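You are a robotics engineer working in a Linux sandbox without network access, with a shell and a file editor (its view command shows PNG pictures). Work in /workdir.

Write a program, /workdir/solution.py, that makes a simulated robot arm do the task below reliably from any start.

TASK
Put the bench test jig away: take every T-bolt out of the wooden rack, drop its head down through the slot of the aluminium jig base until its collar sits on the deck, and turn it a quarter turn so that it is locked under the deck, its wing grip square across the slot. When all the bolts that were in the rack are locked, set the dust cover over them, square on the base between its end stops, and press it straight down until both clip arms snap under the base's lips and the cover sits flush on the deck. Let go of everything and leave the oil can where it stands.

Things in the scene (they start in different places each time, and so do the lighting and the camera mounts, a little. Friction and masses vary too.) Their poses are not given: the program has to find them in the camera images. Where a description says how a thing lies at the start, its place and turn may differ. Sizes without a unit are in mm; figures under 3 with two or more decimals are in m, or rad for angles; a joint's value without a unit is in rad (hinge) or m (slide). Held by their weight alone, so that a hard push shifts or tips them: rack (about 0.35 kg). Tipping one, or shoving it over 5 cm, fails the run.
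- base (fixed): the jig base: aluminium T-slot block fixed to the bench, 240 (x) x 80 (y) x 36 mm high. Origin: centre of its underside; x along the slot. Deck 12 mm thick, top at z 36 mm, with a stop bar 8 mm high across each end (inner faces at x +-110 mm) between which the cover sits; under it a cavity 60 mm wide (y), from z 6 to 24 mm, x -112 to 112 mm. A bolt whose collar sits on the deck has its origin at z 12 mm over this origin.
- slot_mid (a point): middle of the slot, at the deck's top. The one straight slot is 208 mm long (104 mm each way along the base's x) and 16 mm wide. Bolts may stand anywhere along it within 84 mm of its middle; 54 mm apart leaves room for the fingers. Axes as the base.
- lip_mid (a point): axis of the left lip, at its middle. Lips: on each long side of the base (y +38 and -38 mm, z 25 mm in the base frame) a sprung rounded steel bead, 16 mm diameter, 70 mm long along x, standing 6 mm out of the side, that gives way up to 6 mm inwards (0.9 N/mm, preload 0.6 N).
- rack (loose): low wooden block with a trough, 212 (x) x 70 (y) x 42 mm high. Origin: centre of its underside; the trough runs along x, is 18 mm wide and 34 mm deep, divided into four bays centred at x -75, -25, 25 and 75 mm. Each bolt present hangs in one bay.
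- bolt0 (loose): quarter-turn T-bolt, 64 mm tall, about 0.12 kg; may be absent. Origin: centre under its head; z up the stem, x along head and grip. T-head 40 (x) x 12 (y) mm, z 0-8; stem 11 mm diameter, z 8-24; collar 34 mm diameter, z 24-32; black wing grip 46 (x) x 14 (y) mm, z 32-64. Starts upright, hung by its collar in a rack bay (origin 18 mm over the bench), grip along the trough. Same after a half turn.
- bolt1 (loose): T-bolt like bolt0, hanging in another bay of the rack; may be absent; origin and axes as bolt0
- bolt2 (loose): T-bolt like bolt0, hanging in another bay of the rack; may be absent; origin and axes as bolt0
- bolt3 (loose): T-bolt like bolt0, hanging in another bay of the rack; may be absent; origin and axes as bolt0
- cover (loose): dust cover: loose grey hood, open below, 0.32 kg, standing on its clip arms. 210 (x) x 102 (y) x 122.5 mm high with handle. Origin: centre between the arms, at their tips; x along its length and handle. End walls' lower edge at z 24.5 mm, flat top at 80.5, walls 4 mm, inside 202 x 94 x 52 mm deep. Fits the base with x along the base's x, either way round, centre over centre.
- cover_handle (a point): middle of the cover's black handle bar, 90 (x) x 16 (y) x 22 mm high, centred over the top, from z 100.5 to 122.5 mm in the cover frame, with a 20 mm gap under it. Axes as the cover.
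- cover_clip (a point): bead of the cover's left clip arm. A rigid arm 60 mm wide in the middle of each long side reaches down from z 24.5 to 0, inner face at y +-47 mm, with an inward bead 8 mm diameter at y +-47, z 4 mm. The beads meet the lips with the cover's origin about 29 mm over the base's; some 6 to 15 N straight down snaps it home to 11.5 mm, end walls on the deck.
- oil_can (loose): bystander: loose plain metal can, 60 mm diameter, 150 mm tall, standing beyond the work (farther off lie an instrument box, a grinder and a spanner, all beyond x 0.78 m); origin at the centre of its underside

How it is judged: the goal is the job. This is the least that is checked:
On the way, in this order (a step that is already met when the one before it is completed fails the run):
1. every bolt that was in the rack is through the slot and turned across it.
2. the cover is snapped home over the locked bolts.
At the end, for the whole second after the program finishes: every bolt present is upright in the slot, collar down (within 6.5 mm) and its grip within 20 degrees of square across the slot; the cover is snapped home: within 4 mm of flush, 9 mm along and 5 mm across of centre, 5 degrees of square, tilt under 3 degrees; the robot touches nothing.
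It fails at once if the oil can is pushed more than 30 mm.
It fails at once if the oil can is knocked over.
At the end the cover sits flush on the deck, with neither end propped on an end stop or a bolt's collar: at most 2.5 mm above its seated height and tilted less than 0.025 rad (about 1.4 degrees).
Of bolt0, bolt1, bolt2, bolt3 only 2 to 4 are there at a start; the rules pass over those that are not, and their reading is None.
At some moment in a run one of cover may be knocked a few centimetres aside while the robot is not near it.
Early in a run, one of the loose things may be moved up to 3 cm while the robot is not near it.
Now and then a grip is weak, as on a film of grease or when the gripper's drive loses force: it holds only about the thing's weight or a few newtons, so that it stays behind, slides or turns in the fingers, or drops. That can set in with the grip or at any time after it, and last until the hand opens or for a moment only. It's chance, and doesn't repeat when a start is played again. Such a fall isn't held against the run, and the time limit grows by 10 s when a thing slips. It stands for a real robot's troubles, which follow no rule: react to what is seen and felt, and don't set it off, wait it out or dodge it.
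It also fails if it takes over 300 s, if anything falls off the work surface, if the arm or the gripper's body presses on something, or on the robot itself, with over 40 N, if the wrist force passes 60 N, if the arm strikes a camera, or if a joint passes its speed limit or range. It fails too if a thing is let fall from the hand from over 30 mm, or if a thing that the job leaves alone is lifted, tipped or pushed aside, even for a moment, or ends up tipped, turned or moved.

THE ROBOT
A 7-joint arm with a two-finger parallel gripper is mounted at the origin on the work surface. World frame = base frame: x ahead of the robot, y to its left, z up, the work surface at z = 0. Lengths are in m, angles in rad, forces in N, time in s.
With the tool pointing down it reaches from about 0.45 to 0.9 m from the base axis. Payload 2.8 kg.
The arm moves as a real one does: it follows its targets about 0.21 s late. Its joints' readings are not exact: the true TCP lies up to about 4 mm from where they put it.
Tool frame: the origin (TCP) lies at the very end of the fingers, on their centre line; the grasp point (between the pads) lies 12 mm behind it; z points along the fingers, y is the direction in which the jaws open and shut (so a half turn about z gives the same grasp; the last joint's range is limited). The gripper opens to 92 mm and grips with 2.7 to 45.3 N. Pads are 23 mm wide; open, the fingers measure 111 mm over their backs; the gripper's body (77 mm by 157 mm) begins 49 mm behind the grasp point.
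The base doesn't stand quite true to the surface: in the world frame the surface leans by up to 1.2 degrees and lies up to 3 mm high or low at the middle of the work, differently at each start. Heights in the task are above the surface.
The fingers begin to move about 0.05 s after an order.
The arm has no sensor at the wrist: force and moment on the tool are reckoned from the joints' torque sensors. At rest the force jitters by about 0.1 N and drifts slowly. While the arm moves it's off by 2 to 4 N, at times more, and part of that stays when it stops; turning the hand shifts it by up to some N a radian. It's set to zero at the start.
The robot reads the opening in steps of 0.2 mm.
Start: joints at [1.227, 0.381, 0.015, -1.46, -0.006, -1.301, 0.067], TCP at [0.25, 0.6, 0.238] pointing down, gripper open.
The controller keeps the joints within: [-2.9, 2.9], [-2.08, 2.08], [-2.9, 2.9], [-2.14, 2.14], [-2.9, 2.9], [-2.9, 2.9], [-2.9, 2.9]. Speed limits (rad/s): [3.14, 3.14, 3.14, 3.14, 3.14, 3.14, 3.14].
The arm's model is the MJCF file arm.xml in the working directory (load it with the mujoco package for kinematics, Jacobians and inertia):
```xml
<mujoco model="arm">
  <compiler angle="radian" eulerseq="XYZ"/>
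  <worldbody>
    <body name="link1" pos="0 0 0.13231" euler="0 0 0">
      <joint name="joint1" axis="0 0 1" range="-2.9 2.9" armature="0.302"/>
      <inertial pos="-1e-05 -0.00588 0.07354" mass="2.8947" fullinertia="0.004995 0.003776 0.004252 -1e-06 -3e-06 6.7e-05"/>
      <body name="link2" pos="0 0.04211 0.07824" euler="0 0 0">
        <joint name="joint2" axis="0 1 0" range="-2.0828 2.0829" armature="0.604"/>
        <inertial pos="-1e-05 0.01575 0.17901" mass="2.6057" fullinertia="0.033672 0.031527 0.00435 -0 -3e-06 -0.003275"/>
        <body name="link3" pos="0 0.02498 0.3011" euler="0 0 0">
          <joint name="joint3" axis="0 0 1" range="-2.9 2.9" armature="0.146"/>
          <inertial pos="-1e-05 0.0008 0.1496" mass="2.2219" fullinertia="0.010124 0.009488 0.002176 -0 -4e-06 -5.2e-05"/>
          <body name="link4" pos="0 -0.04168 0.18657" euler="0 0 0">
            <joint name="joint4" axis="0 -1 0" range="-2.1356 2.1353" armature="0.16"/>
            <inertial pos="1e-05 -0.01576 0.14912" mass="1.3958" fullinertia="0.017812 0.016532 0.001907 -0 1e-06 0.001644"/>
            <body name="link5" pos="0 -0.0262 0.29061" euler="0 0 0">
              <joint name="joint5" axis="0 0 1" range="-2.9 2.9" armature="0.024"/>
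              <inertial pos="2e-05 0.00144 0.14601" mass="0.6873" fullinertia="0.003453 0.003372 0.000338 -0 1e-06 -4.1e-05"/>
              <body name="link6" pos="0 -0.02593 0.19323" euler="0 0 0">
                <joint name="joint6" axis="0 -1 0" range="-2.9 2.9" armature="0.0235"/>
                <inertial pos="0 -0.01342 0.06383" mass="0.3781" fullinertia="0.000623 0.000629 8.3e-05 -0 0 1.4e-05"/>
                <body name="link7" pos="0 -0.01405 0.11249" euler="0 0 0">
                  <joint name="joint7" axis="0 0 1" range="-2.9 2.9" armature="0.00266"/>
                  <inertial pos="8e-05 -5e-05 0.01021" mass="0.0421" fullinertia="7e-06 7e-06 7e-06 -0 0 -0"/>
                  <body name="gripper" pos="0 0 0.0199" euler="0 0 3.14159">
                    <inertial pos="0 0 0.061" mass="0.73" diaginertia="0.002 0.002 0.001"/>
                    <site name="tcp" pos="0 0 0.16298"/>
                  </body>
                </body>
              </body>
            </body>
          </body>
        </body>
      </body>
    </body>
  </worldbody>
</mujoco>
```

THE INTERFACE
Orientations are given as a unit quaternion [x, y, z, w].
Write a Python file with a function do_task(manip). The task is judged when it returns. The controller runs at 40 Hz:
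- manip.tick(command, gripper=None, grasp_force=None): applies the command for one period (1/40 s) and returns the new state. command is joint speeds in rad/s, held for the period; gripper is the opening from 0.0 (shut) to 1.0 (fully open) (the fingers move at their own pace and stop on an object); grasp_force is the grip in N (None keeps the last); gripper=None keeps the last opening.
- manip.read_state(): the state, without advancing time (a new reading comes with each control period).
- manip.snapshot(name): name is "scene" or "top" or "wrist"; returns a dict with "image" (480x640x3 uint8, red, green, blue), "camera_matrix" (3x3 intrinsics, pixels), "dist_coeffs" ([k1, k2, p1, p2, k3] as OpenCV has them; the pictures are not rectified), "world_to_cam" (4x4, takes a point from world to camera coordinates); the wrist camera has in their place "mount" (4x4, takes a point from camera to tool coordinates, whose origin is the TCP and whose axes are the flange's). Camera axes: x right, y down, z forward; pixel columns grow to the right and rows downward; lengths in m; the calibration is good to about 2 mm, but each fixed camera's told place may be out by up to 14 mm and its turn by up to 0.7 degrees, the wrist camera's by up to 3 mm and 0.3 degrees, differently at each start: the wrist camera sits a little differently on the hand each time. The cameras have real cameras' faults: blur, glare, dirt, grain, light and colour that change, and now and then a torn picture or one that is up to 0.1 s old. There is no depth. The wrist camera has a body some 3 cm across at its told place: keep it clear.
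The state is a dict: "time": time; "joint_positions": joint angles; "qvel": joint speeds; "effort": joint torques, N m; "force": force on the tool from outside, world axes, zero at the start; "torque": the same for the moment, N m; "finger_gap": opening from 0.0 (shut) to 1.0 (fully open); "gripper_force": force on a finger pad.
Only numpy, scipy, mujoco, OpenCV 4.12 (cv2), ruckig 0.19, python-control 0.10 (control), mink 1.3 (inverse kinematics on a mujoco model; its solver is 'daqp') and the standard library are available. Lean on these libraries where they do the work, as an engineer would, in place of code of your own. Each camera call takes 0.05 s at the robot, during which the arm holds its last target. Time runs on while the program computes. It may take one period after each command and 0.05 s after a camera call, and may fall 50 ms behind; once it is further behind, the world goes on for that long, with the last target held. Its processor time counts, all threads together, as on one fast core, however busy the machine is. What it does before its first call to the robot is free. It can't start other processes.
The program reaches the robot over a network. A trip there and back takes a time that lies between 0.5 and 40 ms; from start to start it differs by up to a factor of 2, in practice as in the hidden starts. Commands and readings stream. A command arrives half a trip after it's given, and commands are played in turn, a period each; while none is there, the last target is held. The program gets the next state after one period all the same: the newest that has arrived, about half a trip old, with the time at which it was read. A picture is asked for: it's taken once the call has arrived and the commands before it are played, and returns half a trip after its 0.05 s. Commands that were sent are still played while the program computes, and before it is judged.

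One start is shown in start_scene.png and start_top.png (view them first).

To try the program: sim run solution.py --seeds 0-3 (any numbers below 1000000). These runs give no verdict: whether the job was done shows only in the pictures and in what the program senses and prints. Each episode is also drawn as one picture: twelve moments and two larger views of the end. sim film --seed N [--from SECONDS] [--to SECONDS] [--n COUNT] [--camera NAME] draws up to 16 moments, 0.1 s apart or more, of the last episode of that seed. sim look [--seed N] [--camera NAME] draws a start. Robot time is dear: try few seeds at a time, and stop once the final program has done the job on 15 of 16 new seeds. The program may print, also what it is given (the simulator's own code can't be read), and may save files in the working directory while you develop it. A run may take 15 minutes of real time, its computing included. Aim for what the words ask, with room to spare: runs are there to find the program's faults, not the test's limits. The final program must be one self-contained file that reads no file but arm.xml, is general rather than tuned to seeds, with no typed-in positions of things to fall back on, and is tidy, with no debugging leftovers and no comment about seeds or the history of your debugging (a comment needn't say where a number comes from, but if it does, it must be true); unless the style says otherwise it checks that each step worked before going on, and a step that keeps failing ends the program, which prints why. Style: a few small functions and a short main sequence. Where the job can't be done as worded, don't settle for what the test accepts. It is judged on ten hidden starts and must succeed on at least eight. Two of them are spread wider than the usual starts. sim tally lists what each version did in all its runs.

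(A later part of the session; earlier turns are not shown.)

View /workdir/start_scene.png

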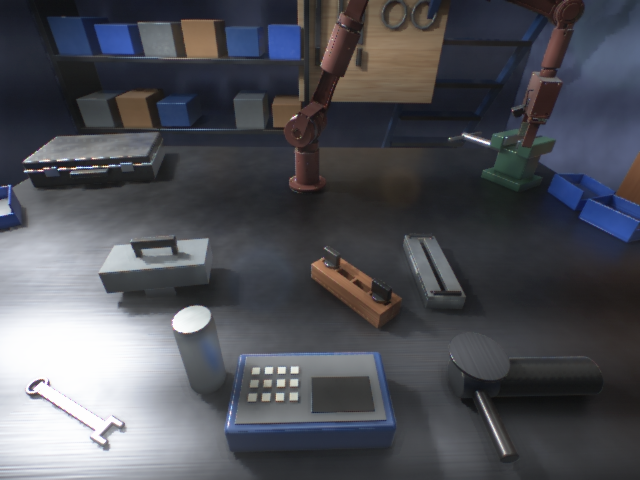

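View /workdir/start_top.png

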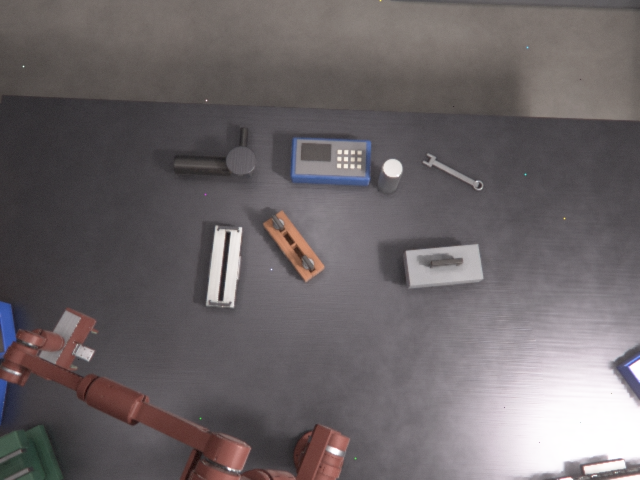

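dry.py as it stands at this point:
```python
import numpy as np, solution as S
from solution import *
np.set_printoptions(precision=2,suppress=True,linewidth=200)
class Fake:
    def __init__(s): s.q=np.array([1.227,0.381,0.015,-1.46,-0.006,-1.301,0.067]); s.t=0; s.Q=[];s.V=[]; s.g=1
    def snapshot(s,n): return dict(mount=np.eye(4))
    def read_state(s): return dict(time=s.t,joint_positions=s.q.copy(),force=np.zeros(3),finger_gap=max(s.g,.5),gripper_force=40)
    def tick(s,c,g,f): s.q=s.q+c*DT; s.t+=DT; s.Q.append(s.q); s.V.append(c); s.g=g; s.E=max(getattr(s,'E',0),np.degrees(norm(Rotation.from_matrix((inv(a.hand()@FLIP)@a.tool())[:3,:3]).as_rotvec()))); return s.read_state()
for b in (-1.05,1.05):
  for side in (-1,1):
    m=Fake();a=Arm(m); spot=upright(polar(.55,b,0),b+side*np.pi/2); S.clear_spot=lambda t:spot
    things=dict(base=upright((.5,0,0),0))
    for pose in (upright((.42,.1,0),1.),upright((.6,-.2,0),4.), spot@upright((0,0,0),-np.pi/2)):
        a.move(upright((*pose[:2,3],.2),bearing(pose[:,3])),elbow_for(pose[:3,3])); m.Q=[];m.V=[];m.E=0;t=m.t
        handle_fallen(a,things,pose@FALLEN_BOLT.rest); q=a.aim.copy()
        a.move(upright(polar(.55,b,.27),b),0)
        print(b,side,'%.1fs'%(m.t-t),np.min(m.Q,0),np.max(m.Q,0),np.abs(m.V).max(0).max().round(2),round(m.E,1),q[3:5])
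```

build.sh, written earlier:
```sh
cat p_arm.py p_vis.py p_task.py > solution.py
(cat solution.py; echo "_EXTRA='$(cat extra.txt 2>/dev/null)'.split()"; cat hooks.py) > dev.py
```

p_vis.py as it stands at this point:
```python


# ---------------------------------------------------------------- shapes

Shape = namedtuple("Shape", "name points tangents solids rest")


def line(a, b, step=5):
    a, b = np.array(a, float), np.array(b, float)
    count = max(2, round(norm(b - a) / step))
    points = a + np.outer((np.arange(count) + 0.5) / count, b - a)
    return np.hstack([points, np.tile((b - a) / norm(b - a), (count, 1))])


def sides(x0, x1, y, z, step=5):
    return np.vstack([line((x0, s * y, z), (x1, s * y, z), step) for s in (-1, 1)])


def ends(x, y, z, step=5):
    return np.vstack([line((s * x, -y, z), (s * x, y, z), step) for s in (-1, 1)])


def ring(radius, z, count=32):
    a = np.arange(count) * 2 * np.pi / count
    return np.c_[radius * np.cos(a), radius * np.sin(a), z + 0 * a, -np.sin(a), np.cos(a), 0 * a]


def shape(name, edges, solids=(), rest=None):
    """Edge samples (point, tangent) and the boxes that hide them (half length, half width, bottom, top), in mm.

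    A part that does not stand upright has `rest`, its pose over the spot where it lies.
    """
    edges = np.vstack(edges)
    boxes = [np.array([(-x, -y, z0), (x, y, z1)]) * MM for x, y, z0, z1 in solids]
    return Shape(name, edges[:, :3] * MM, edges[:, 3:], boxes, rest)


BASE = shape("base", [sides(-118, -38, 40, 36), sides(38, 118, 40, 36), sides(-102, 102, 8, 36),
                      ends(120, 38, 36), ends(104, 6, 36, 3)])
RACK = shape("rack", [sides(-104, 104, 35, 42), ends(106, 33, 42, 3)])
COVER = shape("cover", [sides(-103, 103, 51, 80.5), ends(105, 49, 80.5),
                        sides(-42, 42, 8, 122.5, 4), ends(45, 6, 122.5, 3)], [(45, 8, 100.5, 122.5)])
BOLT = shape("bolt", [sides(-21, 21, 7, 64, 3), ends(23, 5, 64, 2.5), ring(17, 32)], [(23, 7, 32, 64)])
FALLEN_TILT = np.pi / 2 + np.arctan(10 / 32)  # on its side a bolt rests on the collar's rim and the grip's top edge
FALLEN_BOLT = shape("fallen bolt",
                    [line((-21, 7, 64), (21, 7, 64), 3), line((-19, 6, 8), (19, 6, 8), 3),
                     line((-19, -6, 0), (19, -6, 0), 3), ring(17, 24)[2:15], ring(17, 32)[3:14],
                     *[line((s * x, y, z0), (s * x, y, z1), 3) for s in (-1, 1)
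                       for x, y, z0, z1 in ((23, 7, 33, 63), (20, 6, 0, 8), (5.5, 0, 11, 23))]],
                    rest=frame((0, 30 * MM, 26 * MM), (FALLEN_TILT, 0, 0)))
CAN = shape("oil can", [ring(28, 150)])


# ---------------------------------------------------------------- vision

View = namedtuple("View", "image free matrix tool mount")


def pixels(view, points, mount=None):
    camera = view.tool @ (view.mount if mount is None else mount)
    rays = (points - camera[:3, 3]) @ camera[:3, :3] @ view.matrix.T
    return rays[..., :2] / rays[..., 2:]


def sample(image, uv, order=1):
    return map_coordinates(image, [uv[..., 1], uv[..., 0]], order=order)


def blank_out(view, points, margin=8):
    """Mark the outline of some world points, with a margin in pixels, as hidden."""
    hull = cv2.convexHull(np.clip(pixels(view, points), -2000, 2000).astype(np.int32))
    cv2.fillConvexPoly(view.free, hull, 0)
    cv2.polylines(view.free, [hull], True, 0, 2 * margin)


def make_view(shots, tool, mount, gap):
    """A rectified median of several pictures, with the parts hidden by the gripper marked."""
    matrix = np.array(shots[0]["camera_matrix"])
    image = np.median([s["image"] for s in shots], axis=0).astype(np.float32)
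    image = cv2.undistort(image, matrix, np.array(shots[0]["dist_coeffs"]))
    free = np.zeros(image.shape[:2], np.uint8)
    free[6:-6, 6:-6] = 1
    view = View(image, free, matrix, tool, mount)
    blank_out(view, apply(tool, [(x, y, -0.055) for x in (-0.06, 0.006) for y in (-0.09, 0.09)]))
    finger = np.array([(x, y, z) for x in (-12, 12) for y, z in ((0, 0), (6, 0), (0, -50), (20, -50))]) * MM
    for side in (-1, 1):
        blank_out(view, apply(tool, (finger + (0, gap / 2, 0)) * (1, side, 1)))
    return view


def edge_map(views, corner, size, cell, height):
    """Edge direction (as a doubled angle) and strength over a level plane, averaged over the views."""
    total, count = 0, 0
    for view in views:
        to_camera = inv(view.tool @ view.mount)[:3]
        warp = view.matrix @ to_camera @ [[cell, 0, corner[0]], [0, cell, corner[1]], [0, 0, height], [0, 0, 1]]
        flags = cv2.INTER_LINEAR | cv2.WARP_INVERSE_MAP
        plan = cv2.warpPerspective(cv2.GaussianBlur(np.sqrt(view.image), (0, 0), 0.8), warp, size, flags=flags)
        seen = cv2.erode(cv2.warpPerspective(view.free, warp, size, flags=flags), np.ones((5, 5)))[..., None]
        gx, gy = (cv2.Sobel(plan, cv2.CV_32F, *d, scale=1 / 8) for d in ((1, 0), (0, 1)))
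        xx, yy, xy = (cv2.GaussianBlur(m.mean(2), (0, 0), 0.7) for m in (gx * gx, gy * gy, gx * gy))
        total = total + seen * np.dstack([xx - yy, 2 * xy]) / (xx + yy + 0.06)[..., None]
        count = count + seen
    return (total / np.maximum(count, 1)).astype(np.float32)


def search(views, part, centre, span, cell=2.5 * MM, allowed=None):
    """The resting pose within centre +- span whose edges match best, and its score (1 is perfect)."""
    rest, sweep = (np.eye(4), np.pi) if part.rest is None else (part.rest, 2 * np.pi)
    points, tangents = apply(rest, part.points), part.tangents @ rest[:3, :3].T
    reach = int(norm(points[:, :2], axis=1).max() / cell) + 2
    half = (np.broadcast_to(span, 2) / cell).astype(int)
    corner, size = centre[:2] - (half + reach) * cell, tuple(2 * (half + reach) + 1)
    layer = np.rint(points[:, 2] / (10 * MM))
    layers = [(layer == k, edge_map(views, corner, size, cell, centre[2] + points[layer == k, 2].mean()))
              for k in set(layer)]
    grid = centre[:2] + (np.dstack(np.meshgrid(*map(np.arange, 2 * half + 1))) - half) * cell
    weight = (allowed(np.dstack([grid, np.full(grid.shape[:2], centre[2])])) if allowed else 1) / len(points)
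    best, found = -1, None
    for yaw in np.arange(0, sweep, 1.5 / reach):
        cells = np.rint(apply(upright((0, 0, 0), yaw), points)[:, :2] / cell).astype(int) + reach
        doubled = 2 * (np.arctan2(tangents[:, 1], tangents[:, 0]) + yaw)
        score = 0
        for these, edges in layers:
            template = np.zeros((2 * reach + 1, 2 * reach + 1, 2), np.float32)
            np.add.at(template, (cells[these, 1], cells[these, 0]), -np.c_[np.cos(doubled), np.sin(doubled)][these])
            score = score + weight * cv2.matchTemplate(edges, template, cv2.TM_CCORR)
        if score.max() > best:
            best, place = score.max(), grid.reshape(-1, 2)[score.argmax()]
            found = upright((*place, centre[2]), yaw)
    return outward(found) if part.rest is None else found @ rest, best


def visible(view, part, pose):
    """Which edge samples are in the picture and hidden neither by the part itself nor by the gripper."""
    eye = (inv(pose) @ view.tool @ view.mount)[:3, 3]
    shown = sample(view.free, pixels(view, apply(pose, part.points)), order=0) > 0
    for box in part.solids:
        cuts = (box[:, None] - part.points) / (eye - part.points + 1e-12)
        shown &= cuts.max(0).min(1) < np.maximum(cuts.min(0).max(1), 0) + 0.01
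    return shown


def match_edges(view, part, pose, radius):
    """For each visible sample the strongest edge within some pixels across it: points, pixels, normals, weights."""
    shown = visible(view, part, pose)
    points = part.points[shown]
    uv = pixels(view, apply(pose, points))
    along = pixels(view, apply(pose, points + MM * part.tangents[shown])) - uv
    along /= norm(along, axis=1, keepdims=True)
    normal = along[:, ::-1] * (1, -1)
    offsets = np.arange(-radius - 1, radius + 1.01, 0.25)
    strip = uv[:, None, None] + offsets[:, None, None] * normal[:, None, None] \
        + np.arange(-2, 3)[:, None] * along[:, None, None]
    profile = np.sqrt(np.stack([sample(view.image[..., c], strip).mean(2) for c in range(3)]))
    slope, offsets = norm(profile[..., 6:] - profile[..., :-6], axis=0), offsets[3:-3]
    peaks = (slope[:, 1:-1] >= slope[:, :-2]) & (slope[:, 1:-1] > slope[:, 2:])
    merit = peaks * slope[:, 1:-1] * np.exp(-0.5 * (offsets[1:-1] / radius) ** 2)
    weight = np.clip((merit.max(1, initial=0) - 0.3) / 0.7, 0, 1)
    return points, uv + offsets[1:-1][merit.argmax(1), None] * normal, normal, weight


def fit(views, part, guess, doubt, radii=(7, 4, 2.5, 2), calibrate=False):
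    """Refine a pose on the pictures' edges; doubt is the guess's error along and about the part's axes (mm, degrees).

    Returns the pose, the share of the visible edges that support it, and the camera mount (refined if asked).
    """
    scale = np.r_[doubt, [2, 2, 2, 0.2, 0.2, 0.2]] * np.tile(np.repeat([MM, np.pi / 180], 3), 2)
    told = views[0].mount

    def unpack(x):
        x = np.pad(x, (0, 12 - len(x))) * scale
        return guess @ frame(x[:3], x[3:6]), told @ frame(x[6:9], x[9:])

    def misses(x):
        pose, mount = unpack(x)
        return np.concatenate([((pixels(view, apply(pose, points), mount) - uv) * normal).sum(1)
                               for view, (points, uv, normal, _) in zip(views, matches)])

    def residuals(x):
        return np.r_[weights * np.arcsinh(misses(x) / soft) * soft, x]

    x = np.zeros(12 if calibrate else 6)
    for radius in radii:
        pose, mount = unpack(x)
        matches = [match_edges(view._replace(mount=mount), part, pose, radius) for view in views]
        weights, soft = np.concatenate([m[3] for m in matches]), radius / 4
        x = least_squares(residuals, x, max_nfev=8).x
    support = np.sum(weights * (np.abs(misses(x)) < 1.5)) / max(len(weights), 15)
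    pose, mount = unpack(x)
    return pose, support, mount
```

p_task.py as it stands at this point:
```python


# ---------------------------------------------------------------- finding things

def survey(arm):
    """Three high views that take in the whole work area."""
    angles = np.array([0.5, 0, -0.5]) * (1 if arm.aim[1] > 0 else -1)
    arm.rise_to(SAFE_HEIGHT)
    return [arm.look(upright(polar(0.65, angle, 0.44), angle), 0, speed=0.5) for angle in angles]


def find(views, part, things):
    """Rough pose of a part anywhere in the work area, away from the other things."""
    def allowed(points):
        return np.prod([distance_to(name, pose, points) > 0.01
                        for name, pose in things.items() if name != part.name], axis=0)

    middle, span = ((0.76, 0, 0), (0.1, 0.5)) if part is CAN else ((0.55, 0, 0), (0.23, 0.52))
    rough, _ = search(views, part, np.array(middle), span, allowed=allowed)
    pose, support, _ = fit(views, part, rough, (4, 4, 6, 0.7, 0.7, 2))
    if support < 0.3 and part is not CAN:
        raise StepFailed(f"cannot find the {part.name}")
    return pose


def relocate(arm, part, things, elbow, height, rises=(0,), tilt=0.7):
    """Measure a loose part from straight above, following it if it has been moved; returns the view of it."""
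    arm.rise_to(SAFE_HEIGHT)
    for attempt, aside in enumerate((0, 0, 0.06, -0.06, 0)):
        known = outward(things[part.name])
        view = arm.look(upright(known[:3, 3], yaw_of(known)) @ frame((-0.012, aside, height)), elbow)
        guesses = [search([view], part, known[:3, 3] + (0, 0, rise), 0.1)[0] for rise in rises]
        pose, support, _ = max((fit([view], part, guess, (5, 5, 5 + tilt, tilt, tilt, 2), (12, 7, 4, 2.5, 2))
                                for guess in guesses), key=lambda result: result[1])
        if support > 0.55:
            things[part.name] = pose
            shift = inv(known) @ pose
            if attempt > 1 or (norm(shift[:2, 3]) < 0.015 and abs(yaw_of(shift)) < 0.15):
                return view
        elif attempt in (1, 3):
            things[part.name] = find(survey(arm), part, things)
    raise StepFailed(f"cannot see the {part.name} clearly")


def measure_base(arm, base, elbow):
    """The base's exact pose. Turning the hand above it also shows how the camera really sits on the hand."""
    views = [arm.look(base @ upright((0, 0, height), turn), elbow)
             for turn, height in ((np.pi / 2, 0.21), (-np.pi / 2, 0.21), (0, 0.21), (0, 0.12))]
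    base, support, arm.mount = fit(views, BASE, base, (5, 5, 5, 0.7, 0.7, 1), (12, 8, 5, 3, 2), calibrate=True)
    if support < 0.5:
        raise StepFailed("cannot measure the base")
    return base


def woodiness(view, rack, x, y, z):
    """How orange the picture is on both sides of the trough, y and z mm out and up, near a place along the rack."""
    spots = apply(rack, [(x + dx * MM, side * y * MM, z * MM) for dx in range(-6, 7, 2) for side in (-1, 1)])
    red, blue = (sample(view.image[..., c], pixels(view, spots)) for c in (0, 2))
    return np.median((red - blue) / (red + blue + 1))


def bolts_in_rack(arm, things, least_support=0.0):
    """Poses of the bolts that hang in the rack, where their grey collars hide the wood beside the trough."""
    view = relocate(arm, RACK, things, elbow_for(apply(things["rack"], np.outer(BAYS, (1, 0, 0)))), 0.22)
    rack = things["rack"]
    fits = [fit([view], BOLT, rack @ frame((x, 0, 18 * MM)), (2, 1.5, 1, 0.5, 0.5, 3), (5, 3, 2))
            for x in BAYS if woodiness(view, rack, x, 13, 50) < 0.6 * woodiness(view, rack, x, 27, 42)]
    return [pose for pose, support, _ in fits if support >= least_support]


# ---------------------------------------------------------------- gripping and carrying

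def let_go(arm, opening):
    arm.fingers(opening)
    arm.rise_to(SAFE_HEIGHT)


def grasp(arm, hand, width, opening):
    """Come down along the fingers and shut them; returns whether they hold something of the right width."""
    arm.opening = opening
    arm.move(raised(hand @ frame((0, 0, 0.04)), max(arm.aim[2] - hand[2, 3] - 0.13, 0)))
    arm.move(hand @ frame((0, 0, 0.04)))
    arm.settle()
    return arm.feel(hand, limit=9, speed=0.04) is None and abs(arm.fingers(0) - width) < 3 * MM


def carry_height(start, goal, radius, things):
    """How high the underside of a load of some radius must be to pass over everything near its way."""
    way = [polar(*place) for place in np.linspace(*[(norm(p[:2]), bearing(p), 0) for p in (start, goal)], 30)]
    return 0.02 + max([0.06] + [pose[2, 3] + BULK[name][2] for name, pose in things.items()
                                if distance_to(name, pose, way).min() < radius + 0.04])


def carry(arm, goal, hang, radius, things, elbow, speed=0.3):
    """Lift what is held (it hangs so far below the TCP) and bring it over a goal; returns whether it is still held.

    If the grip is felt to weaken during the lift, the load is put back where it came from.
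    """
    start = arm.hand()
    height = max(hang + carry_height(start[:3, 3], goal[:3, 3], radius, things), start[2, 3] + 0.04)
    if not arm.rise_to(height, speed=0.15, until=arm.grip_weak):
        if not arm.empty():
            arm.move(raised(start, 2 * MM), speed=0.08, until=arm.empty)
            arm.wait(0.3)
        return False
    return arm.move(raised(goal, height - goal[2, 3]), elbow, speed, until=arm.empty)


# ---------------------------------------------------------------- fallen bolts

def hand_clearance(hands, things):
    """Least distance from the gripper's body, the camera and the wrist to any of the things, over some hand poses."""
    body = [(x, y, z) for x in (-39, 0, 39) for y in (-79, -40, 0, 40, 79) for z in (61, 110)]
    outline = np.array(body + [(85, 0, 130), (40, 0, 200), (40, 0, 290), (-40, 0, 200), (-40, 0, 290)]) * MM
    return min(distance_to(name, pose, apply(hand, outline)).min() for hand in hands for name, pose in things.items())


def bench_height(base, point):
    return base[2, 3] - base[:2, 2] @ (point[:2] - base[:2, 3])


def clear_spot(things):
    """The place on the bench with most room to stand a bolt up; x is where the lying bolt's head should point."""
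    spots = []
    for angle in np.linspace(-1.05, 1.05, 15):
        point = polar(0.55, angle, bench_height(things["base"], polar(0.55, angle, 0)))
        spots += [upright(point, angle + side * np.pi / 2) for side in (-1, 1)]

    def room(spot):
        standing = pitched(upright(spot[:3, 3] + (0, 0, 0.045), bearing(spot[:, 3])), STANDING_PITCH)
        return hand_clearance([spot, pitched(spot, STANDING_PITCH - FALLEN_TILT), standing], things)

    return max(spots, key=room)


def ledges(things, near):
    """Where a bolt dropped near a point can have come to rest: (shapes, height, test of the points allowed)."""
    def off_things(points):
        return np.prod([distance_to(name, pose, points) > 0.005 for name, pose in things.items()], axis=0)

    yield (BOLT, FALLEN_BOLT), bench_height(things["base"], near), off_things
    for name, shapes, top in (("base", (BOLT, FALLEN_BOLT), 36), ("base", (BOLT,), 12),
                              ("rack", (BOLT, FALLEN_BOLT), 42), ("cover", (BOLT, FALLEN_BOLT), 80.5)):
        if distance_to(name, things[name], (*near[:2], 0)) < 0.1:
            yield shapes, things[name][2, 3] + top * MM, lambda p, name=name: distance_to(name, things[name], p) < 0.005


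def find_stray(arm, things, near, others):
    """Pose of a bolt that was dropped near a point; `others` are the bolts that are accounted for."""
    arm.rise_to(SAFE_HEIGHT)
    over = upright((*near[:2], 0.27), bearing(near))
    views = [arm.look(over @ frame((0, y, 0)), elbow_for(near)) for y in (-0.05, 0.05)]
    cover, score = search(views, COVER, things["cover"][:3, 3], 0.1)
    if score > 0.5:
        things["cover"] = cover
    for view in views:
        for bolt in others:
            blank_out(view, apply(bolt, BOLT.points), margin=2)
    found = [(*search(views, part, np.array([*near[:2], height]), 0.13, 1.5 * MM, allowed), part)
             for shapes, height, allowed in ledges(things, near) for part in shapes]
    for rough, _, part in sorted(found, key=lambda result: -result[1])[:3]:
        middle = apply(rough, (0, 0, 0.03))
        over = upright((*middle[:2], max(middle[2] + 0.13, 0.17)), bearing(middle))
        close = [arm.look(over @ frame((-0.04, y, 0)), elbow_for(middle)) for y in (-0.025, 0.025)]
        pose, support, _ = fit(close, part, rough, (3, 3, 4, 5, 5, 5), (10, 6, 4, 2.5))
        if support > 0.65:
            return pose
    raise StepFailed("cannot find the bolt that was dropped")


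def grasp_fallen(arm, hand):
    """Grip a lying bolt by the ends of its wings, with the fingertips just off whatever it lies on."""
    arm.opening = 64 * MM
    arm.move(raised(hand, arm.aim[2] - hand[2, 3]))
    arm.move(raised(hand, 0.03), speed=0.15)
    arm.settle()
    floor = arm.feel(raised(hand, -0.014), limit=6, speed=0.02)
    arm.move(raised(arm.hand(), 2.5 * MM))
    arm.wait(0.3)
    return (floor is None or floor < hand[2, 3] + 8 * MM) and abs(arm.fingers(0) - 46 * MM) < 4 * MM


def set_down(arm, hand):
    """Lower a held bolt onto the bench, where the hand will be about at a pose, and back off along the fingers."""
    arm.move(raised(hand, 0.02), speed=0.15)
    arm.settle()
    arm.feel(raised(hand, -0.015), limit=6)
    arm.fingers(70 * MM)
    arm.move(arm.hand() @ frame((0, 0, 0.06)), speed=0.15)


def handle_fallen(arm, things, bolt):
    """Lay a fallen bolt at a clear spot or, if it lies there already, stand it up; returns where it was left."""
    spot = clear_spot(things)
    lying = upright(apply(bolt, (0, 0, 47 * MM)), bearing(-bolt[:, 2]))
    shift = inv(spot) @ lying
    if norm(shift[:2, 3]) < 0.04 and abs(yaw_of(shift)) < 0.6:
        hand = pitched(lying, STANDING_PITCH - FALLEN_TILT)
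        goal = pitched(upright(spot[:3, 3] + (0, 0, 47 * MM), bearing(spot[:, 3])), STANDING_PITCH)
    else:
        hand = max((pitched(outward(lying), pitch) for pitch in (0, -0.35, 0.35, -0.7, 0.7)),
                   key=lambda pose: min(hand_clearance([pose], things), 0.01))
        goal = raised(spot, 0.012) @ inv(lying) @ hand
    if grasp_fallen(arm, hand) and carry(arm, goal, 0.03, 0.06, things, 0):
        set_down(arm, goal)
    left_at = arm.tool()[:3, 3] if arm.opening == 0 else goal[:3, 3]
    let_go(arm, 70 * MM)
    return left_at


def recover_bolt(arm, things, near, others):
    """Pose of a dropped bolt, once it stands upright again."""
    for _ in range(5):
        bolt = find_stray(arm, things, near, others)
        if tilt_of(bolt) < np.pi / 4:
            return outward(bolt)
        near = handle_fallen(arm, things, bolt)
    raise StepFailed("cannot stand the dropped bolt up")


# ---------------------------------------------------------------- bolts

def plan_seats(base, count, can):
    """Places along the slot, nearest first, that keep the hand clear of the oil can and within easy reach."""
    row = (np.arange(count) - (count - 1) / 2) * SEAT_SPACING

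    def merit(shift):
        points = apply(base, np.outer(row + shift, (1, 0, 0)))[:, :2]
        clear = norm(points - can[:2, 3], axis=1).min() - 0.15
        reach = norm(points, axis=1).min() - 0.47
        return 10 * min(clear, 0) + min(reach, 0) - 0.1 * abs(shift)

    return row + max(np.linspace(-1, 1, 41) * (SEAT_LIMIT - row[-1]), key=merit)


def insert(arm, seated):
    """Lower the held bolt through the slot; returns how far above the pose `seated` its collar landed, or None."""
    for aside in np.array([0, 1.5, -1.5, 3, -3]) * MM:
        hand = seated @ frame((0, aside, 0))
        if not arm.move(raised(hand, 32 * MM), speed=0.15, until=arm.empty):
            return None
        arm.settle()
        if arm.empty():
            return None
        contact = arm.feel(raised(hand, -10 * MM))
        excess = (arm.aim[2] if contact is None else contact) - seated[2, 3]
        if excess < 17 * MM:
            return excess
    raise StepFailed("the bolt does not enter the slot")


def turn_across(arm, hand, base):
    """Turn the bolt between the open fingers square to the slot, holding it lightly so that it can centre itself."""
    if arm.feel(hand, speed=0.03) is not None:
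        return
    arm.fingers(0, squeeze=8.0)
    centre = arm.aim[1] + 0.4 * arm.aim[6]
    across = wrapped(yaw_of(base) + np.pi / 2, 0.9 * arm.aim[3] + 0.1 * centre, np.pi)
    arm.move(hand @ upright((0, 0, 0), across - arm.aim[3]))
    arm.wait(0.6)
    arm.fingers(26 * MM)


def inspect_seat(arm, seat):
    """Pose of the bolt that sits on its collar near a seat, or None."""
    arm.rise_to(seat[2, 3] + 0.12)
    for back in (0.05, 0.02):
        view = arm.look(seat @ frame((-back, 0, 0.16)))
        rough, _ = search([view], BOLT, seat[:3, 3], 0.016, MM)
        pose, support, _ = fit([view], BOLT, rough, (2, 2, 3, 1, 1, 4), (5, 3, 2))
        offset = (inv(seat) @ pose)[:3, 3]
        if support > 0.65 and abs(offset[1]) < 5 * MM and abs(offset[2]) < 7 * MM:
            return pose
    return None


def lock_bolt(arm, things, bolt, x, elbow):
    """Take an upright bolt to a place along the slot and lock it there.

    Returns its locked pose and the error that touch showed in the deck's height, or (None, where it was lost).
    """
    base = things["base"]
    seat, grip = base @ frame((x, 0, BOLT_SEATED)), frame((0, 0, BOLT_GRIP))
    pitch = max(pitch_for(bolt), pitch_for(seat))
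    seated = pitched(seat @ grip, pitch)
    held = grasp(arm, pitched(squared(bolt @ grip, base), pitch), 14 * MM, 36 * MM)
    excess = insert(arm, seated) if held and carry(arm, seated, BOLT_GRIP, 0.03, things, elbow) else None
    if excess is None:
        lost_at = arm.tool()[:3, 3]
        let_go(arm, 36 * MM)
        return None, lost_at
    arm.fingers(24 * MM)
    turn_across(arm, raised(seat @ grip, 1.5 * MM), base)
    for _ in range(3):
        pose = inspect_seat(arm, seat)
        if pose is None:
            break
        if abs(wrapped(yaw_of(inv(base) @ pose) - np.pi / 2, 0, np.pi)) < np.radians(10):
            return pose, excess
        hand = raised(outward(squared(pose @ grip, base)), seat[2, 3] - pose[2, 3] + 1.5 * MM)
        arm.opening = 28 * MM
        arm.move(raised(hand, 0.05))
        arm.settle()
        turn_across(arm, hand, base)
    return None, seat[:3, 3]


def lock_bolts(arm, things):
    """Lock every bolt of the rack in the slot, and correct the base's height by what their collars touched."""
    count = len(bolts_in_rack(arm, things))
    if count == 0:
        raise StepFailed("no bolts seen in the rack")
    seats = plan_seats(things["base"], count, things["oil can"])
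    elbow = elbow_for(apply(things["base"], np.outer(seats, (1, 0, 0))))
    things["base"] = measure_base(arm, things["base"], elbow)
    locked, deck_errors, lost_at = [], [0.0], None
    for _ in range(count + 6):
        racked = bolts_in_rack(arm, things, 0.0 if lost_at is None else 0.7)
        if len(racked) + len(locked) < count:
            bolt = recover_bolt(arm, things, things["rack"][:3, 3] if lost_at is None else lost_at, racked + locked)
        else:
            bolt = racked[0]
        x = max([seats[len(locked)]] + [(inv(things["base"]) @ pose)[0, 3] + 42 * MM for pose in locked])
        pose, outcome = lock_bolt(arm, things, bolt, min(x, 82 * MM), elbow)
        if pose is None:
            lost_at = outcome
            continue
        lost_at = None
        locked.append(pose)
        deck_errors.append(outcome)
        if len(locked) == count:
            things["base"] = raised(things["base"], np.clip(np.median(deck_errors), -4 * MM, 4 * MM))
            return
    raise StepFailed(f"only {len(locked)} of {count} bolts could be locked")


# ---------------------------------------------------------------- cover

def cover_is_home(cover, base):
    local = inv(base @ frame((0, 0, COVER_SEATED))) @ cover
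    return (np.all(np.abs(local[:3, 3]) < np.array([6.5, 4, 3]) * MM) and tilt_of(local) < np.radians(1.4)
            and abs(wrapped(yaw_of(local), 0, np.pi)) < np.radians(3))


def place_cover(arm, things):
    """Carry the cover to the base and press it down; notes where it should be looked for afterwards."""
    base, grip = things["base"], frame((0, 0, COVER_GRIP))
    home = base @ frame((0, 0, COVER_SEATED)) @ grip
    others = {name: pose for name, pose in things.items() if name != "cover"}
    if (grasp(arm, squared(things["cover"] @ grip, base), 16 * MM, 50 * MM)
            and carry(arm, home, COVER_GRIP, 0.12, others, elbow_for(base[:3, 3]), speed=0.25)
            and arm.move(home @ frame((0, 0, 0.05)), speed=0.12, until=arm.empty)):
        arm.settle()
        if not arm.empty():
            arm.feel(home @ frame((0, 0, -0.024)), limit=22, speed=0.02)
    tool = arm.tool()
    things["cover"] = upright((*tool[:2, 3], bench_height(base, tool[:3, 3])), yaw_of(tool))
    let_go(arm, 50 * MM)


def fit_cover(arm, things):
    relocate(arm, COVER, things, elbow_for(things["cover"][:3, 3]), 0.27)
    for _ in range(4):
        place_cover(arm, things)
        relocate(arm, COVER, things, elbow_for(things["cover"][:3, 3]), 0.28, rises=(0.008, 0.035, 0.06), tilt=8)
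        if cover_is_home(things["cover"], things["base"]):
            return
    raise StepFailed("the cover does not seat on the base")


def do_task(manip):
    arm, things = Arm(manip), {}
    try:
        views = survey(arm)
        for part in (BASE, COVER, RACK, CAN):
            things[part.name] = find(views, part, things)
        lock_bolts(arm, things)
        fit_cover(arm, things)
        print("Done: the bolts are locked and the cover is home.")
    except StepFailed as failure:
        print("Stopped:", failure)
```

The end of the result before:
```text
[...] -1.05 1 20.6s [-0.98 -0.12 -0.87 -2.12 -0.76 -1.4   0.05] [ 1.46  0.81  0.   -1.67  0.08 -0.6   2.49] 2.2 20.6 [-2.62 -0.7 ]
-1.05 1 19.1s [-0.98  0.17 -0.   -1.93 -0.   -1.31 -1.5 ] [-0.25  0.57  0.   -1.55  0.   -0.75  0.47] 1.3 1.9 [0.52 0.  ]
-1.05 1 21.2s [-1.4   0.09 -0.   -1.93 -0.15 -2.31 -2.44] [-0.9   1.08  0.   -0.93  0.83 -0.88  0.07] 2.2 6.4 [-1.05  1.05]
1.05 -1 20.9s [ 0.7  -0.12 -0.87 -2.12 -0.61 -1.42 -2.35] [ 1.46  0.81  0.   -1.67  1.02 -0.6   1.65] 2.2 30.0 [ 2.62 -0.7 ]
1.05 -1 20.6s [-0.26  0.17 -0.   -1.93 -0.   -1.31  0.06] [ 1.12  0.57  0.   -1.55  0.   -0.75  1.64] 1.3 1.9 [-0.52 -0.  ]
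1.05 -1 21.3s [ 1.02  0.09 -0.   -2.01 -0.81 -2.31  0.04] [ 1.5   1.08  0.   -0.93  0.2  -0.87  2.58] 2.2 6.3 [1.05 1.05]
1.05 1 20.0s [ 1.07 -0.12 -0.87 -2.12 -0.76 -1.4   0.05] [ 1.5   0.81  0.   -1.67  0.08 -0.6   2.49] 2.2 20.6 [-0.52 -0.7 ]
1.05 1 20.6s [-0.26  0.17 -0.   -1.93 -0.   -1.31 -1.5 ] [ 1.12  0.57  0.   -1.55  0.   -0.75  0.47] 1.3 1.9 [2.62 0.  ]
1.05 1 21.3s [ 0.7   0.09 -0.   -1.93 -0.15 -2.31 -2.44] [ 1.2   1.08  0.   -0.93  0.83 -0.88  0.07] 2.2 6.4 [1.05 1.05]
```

```bash
cd /workdir; python - <<'E'
s=open('p_vis.py').read()
a=s.index("FALLEN_TILT =");b=s.index("CAN = shape")
s=s[:a]+'''FLAT_TILT = np.pi / 2 + np.arctan(10 / 32)  # lying flat, a bolt rests on its collar's rim and its grip's top edge
FLAT_BOLT = shape("bolt lying flat",
                  [line((-21, 7, 64), (21, 7, 64), 3), line((-19, 6, 8), (19, 6, 8), 3),
                   line((-19, -6, 0), (19, -6, 0), 3), ring(17, 24)[2:15], ring(17, 32)[3:14],
                   *[line((s * x, y, z0), (s * x, y, z1), 3) for s in (-1, 1)
                     for x, y, z0, z1 in ((23, 7, 33, 63), (20, 6, 0, 8), (5.5, 0, 11, 23))]],
                  rest=frame((0, 30 * MM, 26 * MM), (FLAT_TILT, 0, 0)))
EDGEWISE_BOLT = shape("bolt lying on a wing",
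                      [*[line((x, -6, z), (x, 6, z), 2) for x, z in ((23, 64), (23, 32), (20, 8), (20, 0))],
                       *[ring(17, z, 48)[np.r_[-11:-3, 4:12]] for z in (24, 32)],
                       *[line((x, s * y, z0), (x, s * y, z1), 2) for s in (-1, 1)
                         for x, y, z0, z1 in ((23, 7, 33, 63), (20, 6, 0, 8), (0, 5.5, 10, 22), (0, 17, 24, 32))]],
                      rest=frame((32 * MM, 0, 23 * MM), (0, -np.pi / 2, 0)))
'''+s[b:]
open('p_vis.py','w').write(s)
s=open('p_task.py').read()
s=s.replace('''    yield (BOLT, FALLEN_BOLT), bench_height(things["base"], near), off_things
    for name, shapes, top in (("base", (BOLT, FALLEN_BOLT), 36), ("base", (BOLT,), 12),
                              ("rack", (BOLT, FALLEN_BOLT), 42), ("cover", (BOLT, FALLEN_BOLT), 80.5)):''','''    any_way = (BOLT, FLAT_BOLT, EDGEWISE_BOLT)
    yield any_way, bench_height(things["base"], near), off_things
    for name, shapes, top in (("base", any_way, 36), ("base", (BOLT,), 12),
                              ("rack", any_way, 42), ("cover", any_way, 80.5)):''')
s=s.replace("STANDING_PITCH - FALLEN_TILT), standing]","STANDING_PITCH - FLAT_TILT), standing]").replace("0.13, 1.5 * MM, allowed","0.13, 2 * MM, allowed")
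a=s.index("    for rough, _, part in sorted");b=s.index("def set_down")
s=s[:a]+'''    best, stray = 0.6, None
    for rough, _, part in sorted(found, key=lambda result: -result[1])[:3]:
        middle = apply(rough, (0, 0, 0.03))
        over = upright((*middle[:2], max(middle[2] + 0.13, 0.17)), bearing(middle))
        close = [arm.look(over @ frame((-0.04, y, 0)), elbow_for(middle)) for y in (-0.025, 0.025)]
        pose, support, _ = fit(close, part, rough, (3, 3, 4, 5, 5, 5), (10, 6, 4, 2.5))
        if support > best:
            best, stray = support, pose
        if best > 0.75:
            break
    if stray is None:
        raise StepFailed("cannot find the bolt that was dropped")
    return stray


def grasp_fallen(arm, hand, width):
    """Grip a lying bolt by its wings, with the fingertips just off whatever it lies on."""
    arm.opening = width + 18 * MM
    arm.move(raised(hand, arm.aim[2] - hand[2, 3]))
    arm.move(raised(hand, 0.035), speed=0.15)
    arm.settle()
    floor = arm.feel(raised(hand, -0.014), limit=6, speed=0.025)
    arm.move(raised(arm.hand(), 2.5 * MM))
    arm.wait(0.3)
    return (floor is None or floor < hand[2, 3] + 8 * MM) and abs(arm.fingers(0) - width) < 4 * MM


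'''+s[b:]
a=s.index("def set_down");b=s.index("def recover_bolt")
s=s[:a]+'''def set_down(arm, hand):
    """Lower a held bolt onto the bench, where the hand will be about at a pose, and back off along the fingers."""
    arm.move(raised(hand, 0.025), speed=0.15)
    arm.settle()
    arm.feel(raised(hand, -0.015), limit=6, speed=0.02)
    arm.fingers(arm.gap() + 24 * MM)
    arm.move(arm.hand() @ frame((0, 0, 0.06)), speed=0.15)


def handle_fallen(arm, things, bolt):
    """Lay a fallen bolt at a clear spot or, if it lies there already, stand it up; returns where it was left."""
    edgewise = abs(bolt[2, 0]) > 0.7
    tilt, width, level = (np.pi / 2, 14 * MM, 23 * MM) if edgewise else (FLAT_TILT, 46 * MM, 11 * MM)
    spot, lying = clear_spot(things), upright(apply(bolt, (0, 0, 49 * MM)), bearing(-bolt[:, 2]))
    shift = inv(spot) @ lying
    if norm(shift[:2, 3]) < 0.04 and abs(yaw_of(shift)) < 0.6:
        hand = pitched(lying, STANDING_PITCH - tilt)
        goal = pitched(upright(spot[:3, 3] + (0, 0, 49 * MM), bearing(spot[:, 3])), STANDING_PITCH)
    else:
        hands = [pitched(outward(lying), pitch) for pitch in (pitch_for(outward(lying)), 0.35, -0.35, 0.7, -0.7)]
        hands = [pose for pose in hands if pose[:2, 2] @ pose[:2, 3] > -0.2 * norm(pose[:2, 3])]
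        hand = max(hands, key=lambda pose: min(hand_clearance([pose], things), 0.01))
        goal = raised(spot, level) @ inv(lying) @ hand
    if grasp_fallen(arm, hand, width) and carry(arm, upright(goal[:3, 3], yaw_of(goal)), 0.04, 0.06, things, 0):
        set_down(arm, goal)
        left_at = goal[:3, 3]
    else:
        left_at = arm.tool()[:3, 3]
    let_go(arm, width + 24 * MM)
    return left_at


'''+s[b:]
open('p_task.py','w').write(s)
E
sh build.sh; sed -i 's/FALLEN_BOLT/FLAT_BOLT/' dry.py; python dry.py
cat > dropper.py <<'E'

# development only: open the fingers part-way through chosen carries
_carry2=carry; _cn=[0]
def carry(arm,goal,hang,radius,things,elbow,speed=0.3):
    kind='cover' if hang==COVER_GRIP else 'bolt' if hang==BOLT_GRIP else 'x'
    if kind in _DROP and _DROP[kind]:
        share,pitch=_DROP[kind].pop(0)
        if share is not None:
            a0=arm.aim[1]; a1=bearing(goal[:,3]); mv=arm.move
            def move(hand,elbow=None,speed=0.3,until=None):
                def u():
                    if (arm.aim[1]-a0)/(a1-a0)>share and not st:
                        st.append(arm.state['time']); arm.opening=.03; _say('TEST DROP')
                    if st and arm.state['time']>st[0]+.3: arm.opening=0
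                    return until()
                return mv(pitched(hand,pitch) if elbow is not None else hand,elbow,speed,u if elbow is not None else until)
            st=[]; arm.move=move; r=_carry2(arm,goal,hang,radius,things,elbow,speed); del arm.move
            arm.opening=0; arm.wait(.5); return False
    return _carry2(arm,goal,hang,radius,things,elbow,speed)
E
(cat dev.py; echo "_DROP=dict(bolt=[(.5,.5)],cover=[(.55,0)])"; cat dropper.py) > exp.py; sim run exp.py --seeds 10-13
```

```text
-1.05 -1 19.8s [-0.98  0.11 -0.75 -2.05 -0.   -1.31 -1.5 ] [ 1.07  0.56  0.   -1.67  0.57 -0.75  0.8 ] 1.3 1.9 [ 0.52 -0.  ]
-1.05 -1 18.7s [-0.98  0.17 -0.   -1.93 -0.   -1.31  0.06] [-0.25  0.57  0.   -1.55  0.   -0.75  1.64] 1.3 1.9 [-2.62  0.  ]
-1.05 -1 20.6s [-1.    0.09 -0.   -2.09 -0.8  -2.31  0.04] [-0.6   1.08  0.   -0.93  0.06 -0.71  2.58] 2.2 12.7 [-1.05  1.05]
-1.05 1 19.8s [-0.98  0.11 -0.75 -2.05 -0.   -1.31  0.05] [ 1.07  0.56  0.   -1.67  0.57 -0.75  1.64] 1.3 1.9 [-2.62 -0.  ]
-1.05 1 18.7s [-0.98  0.17 -0.   -1.93 -0.   -1.31 -1.5 ] [-0.25  0.57  0.   -1.55  0.   -0.75  0.47] 1.3 1.9 [ 0.52 -0.  ]
-1.05 1 20.6s [-1.41  0.09 -0.   -2.01 -0.   -2.31 -2.44] [-0.98  1.08  0.   -0.93  0.83 -0.72  0.07] 2.2 12.5 [-1.05  1.05]
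1.05 -1 20.1s [ 0.93  0.11 -0.75 -2.05 -0.   -1.31 -1.5 ] [ 1.12  0.56  0.   -1.67  0.57 -0.75  0.8 ] 1.3 1.9 [ 2.62 -0.  ]
1.05 -1 20.2s [-0.26  0.17 -0.   -1.93 -0.   -1.31  0.06] [ 1.12  0.57  0.   -1.55  0.   -0.75  1.64] 1.3 1.9 [-0.52 -0.  ]
1.05 -1 20.6s [ 1.1   0.09 -0.   -2.09 -0.8  -2.31  0.04] [ 1.5   1.08  0.   -0.93  0.06 -0.71  2.58] 2.2 12.7 [1.05 1.05]
1.05 1 19.1s [ 0.93  0.11 -0.75 -2.05 -0.   -1.31  0.05] [ 1.12  0.56  0.   -1.67  0.57 -0.75  1.64] 1.3 1.9 [-0.52 -0.  ]
1.05 1 20.2s [-0.26  0.17 -0.   -1.93 -0.   -1.31 -1.5 ] [ 1.12  0.57  0.   -1.55  0.   -0.75  0.47] 1.3 1.9 [2.62 0.  ]
1.05 1 20.6s [ 0.69  0.09 -0.   -2.01 -0.   -2.31 -2.44] [ 1.12  1.08  0.   -0.93  0.83 -0.72  0.07] 2.2 12.5 [1.05 1.05]
seed 10: ran (66.14 s, 7.45 s of it while the program computed)
  peaks (forces smoothed over 0.04 s; joint_speed as a share of its limit): {'wrist_N': 1.64, 'joint_speed': 0.42}
  printed:
    Stopped: cannot find the bolt that was dropped
    log data/rf91a.pkl
seed 11: ran (243.07 s, 21.14 s of it while the program computed)
  peaks (forces smoothed over 0.04 s; joint_speed as a share of its limit): {'wrist_N': 29.67, 'joint_speed': 0.72}
  printed:
    Done: the bolts are locked and the cover is home.
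    log data/r8855.pkl
seed 12: ran (64.48 s, 7.7 s of it while the program computed)
  peaks (forces smoothed over 0.04 s; joint_speed as a share of its limit): {'wrist_N': 1.79, 'joint_speed': 0.42}
  printed:
    Stopped: cannot find the bolt that was dropped
    log data/r8842.pkl
seed 13: ran (65.82 s, 9.27 s of it while the program computed)
  peaks (forces smoothed over 0.04 s; joint_speed as a share of its limit): {'wrist_N': 1.89, 'joint_speed': 0.42}
  printed:
    Stopped: cannot find the bolt that was dropped
    log data/r34da.pkl
seed 10 drawn, picture: /workdir/pics/film_15_10.png
seed 11 drawn, picture: /workdir/pics/film_15_11.png
seed 12 drawn, picture: /workdir/pics/film_15_12.png
seed 13 drawn, picture: /workdir/pics/film_15_13.png
4 run
```

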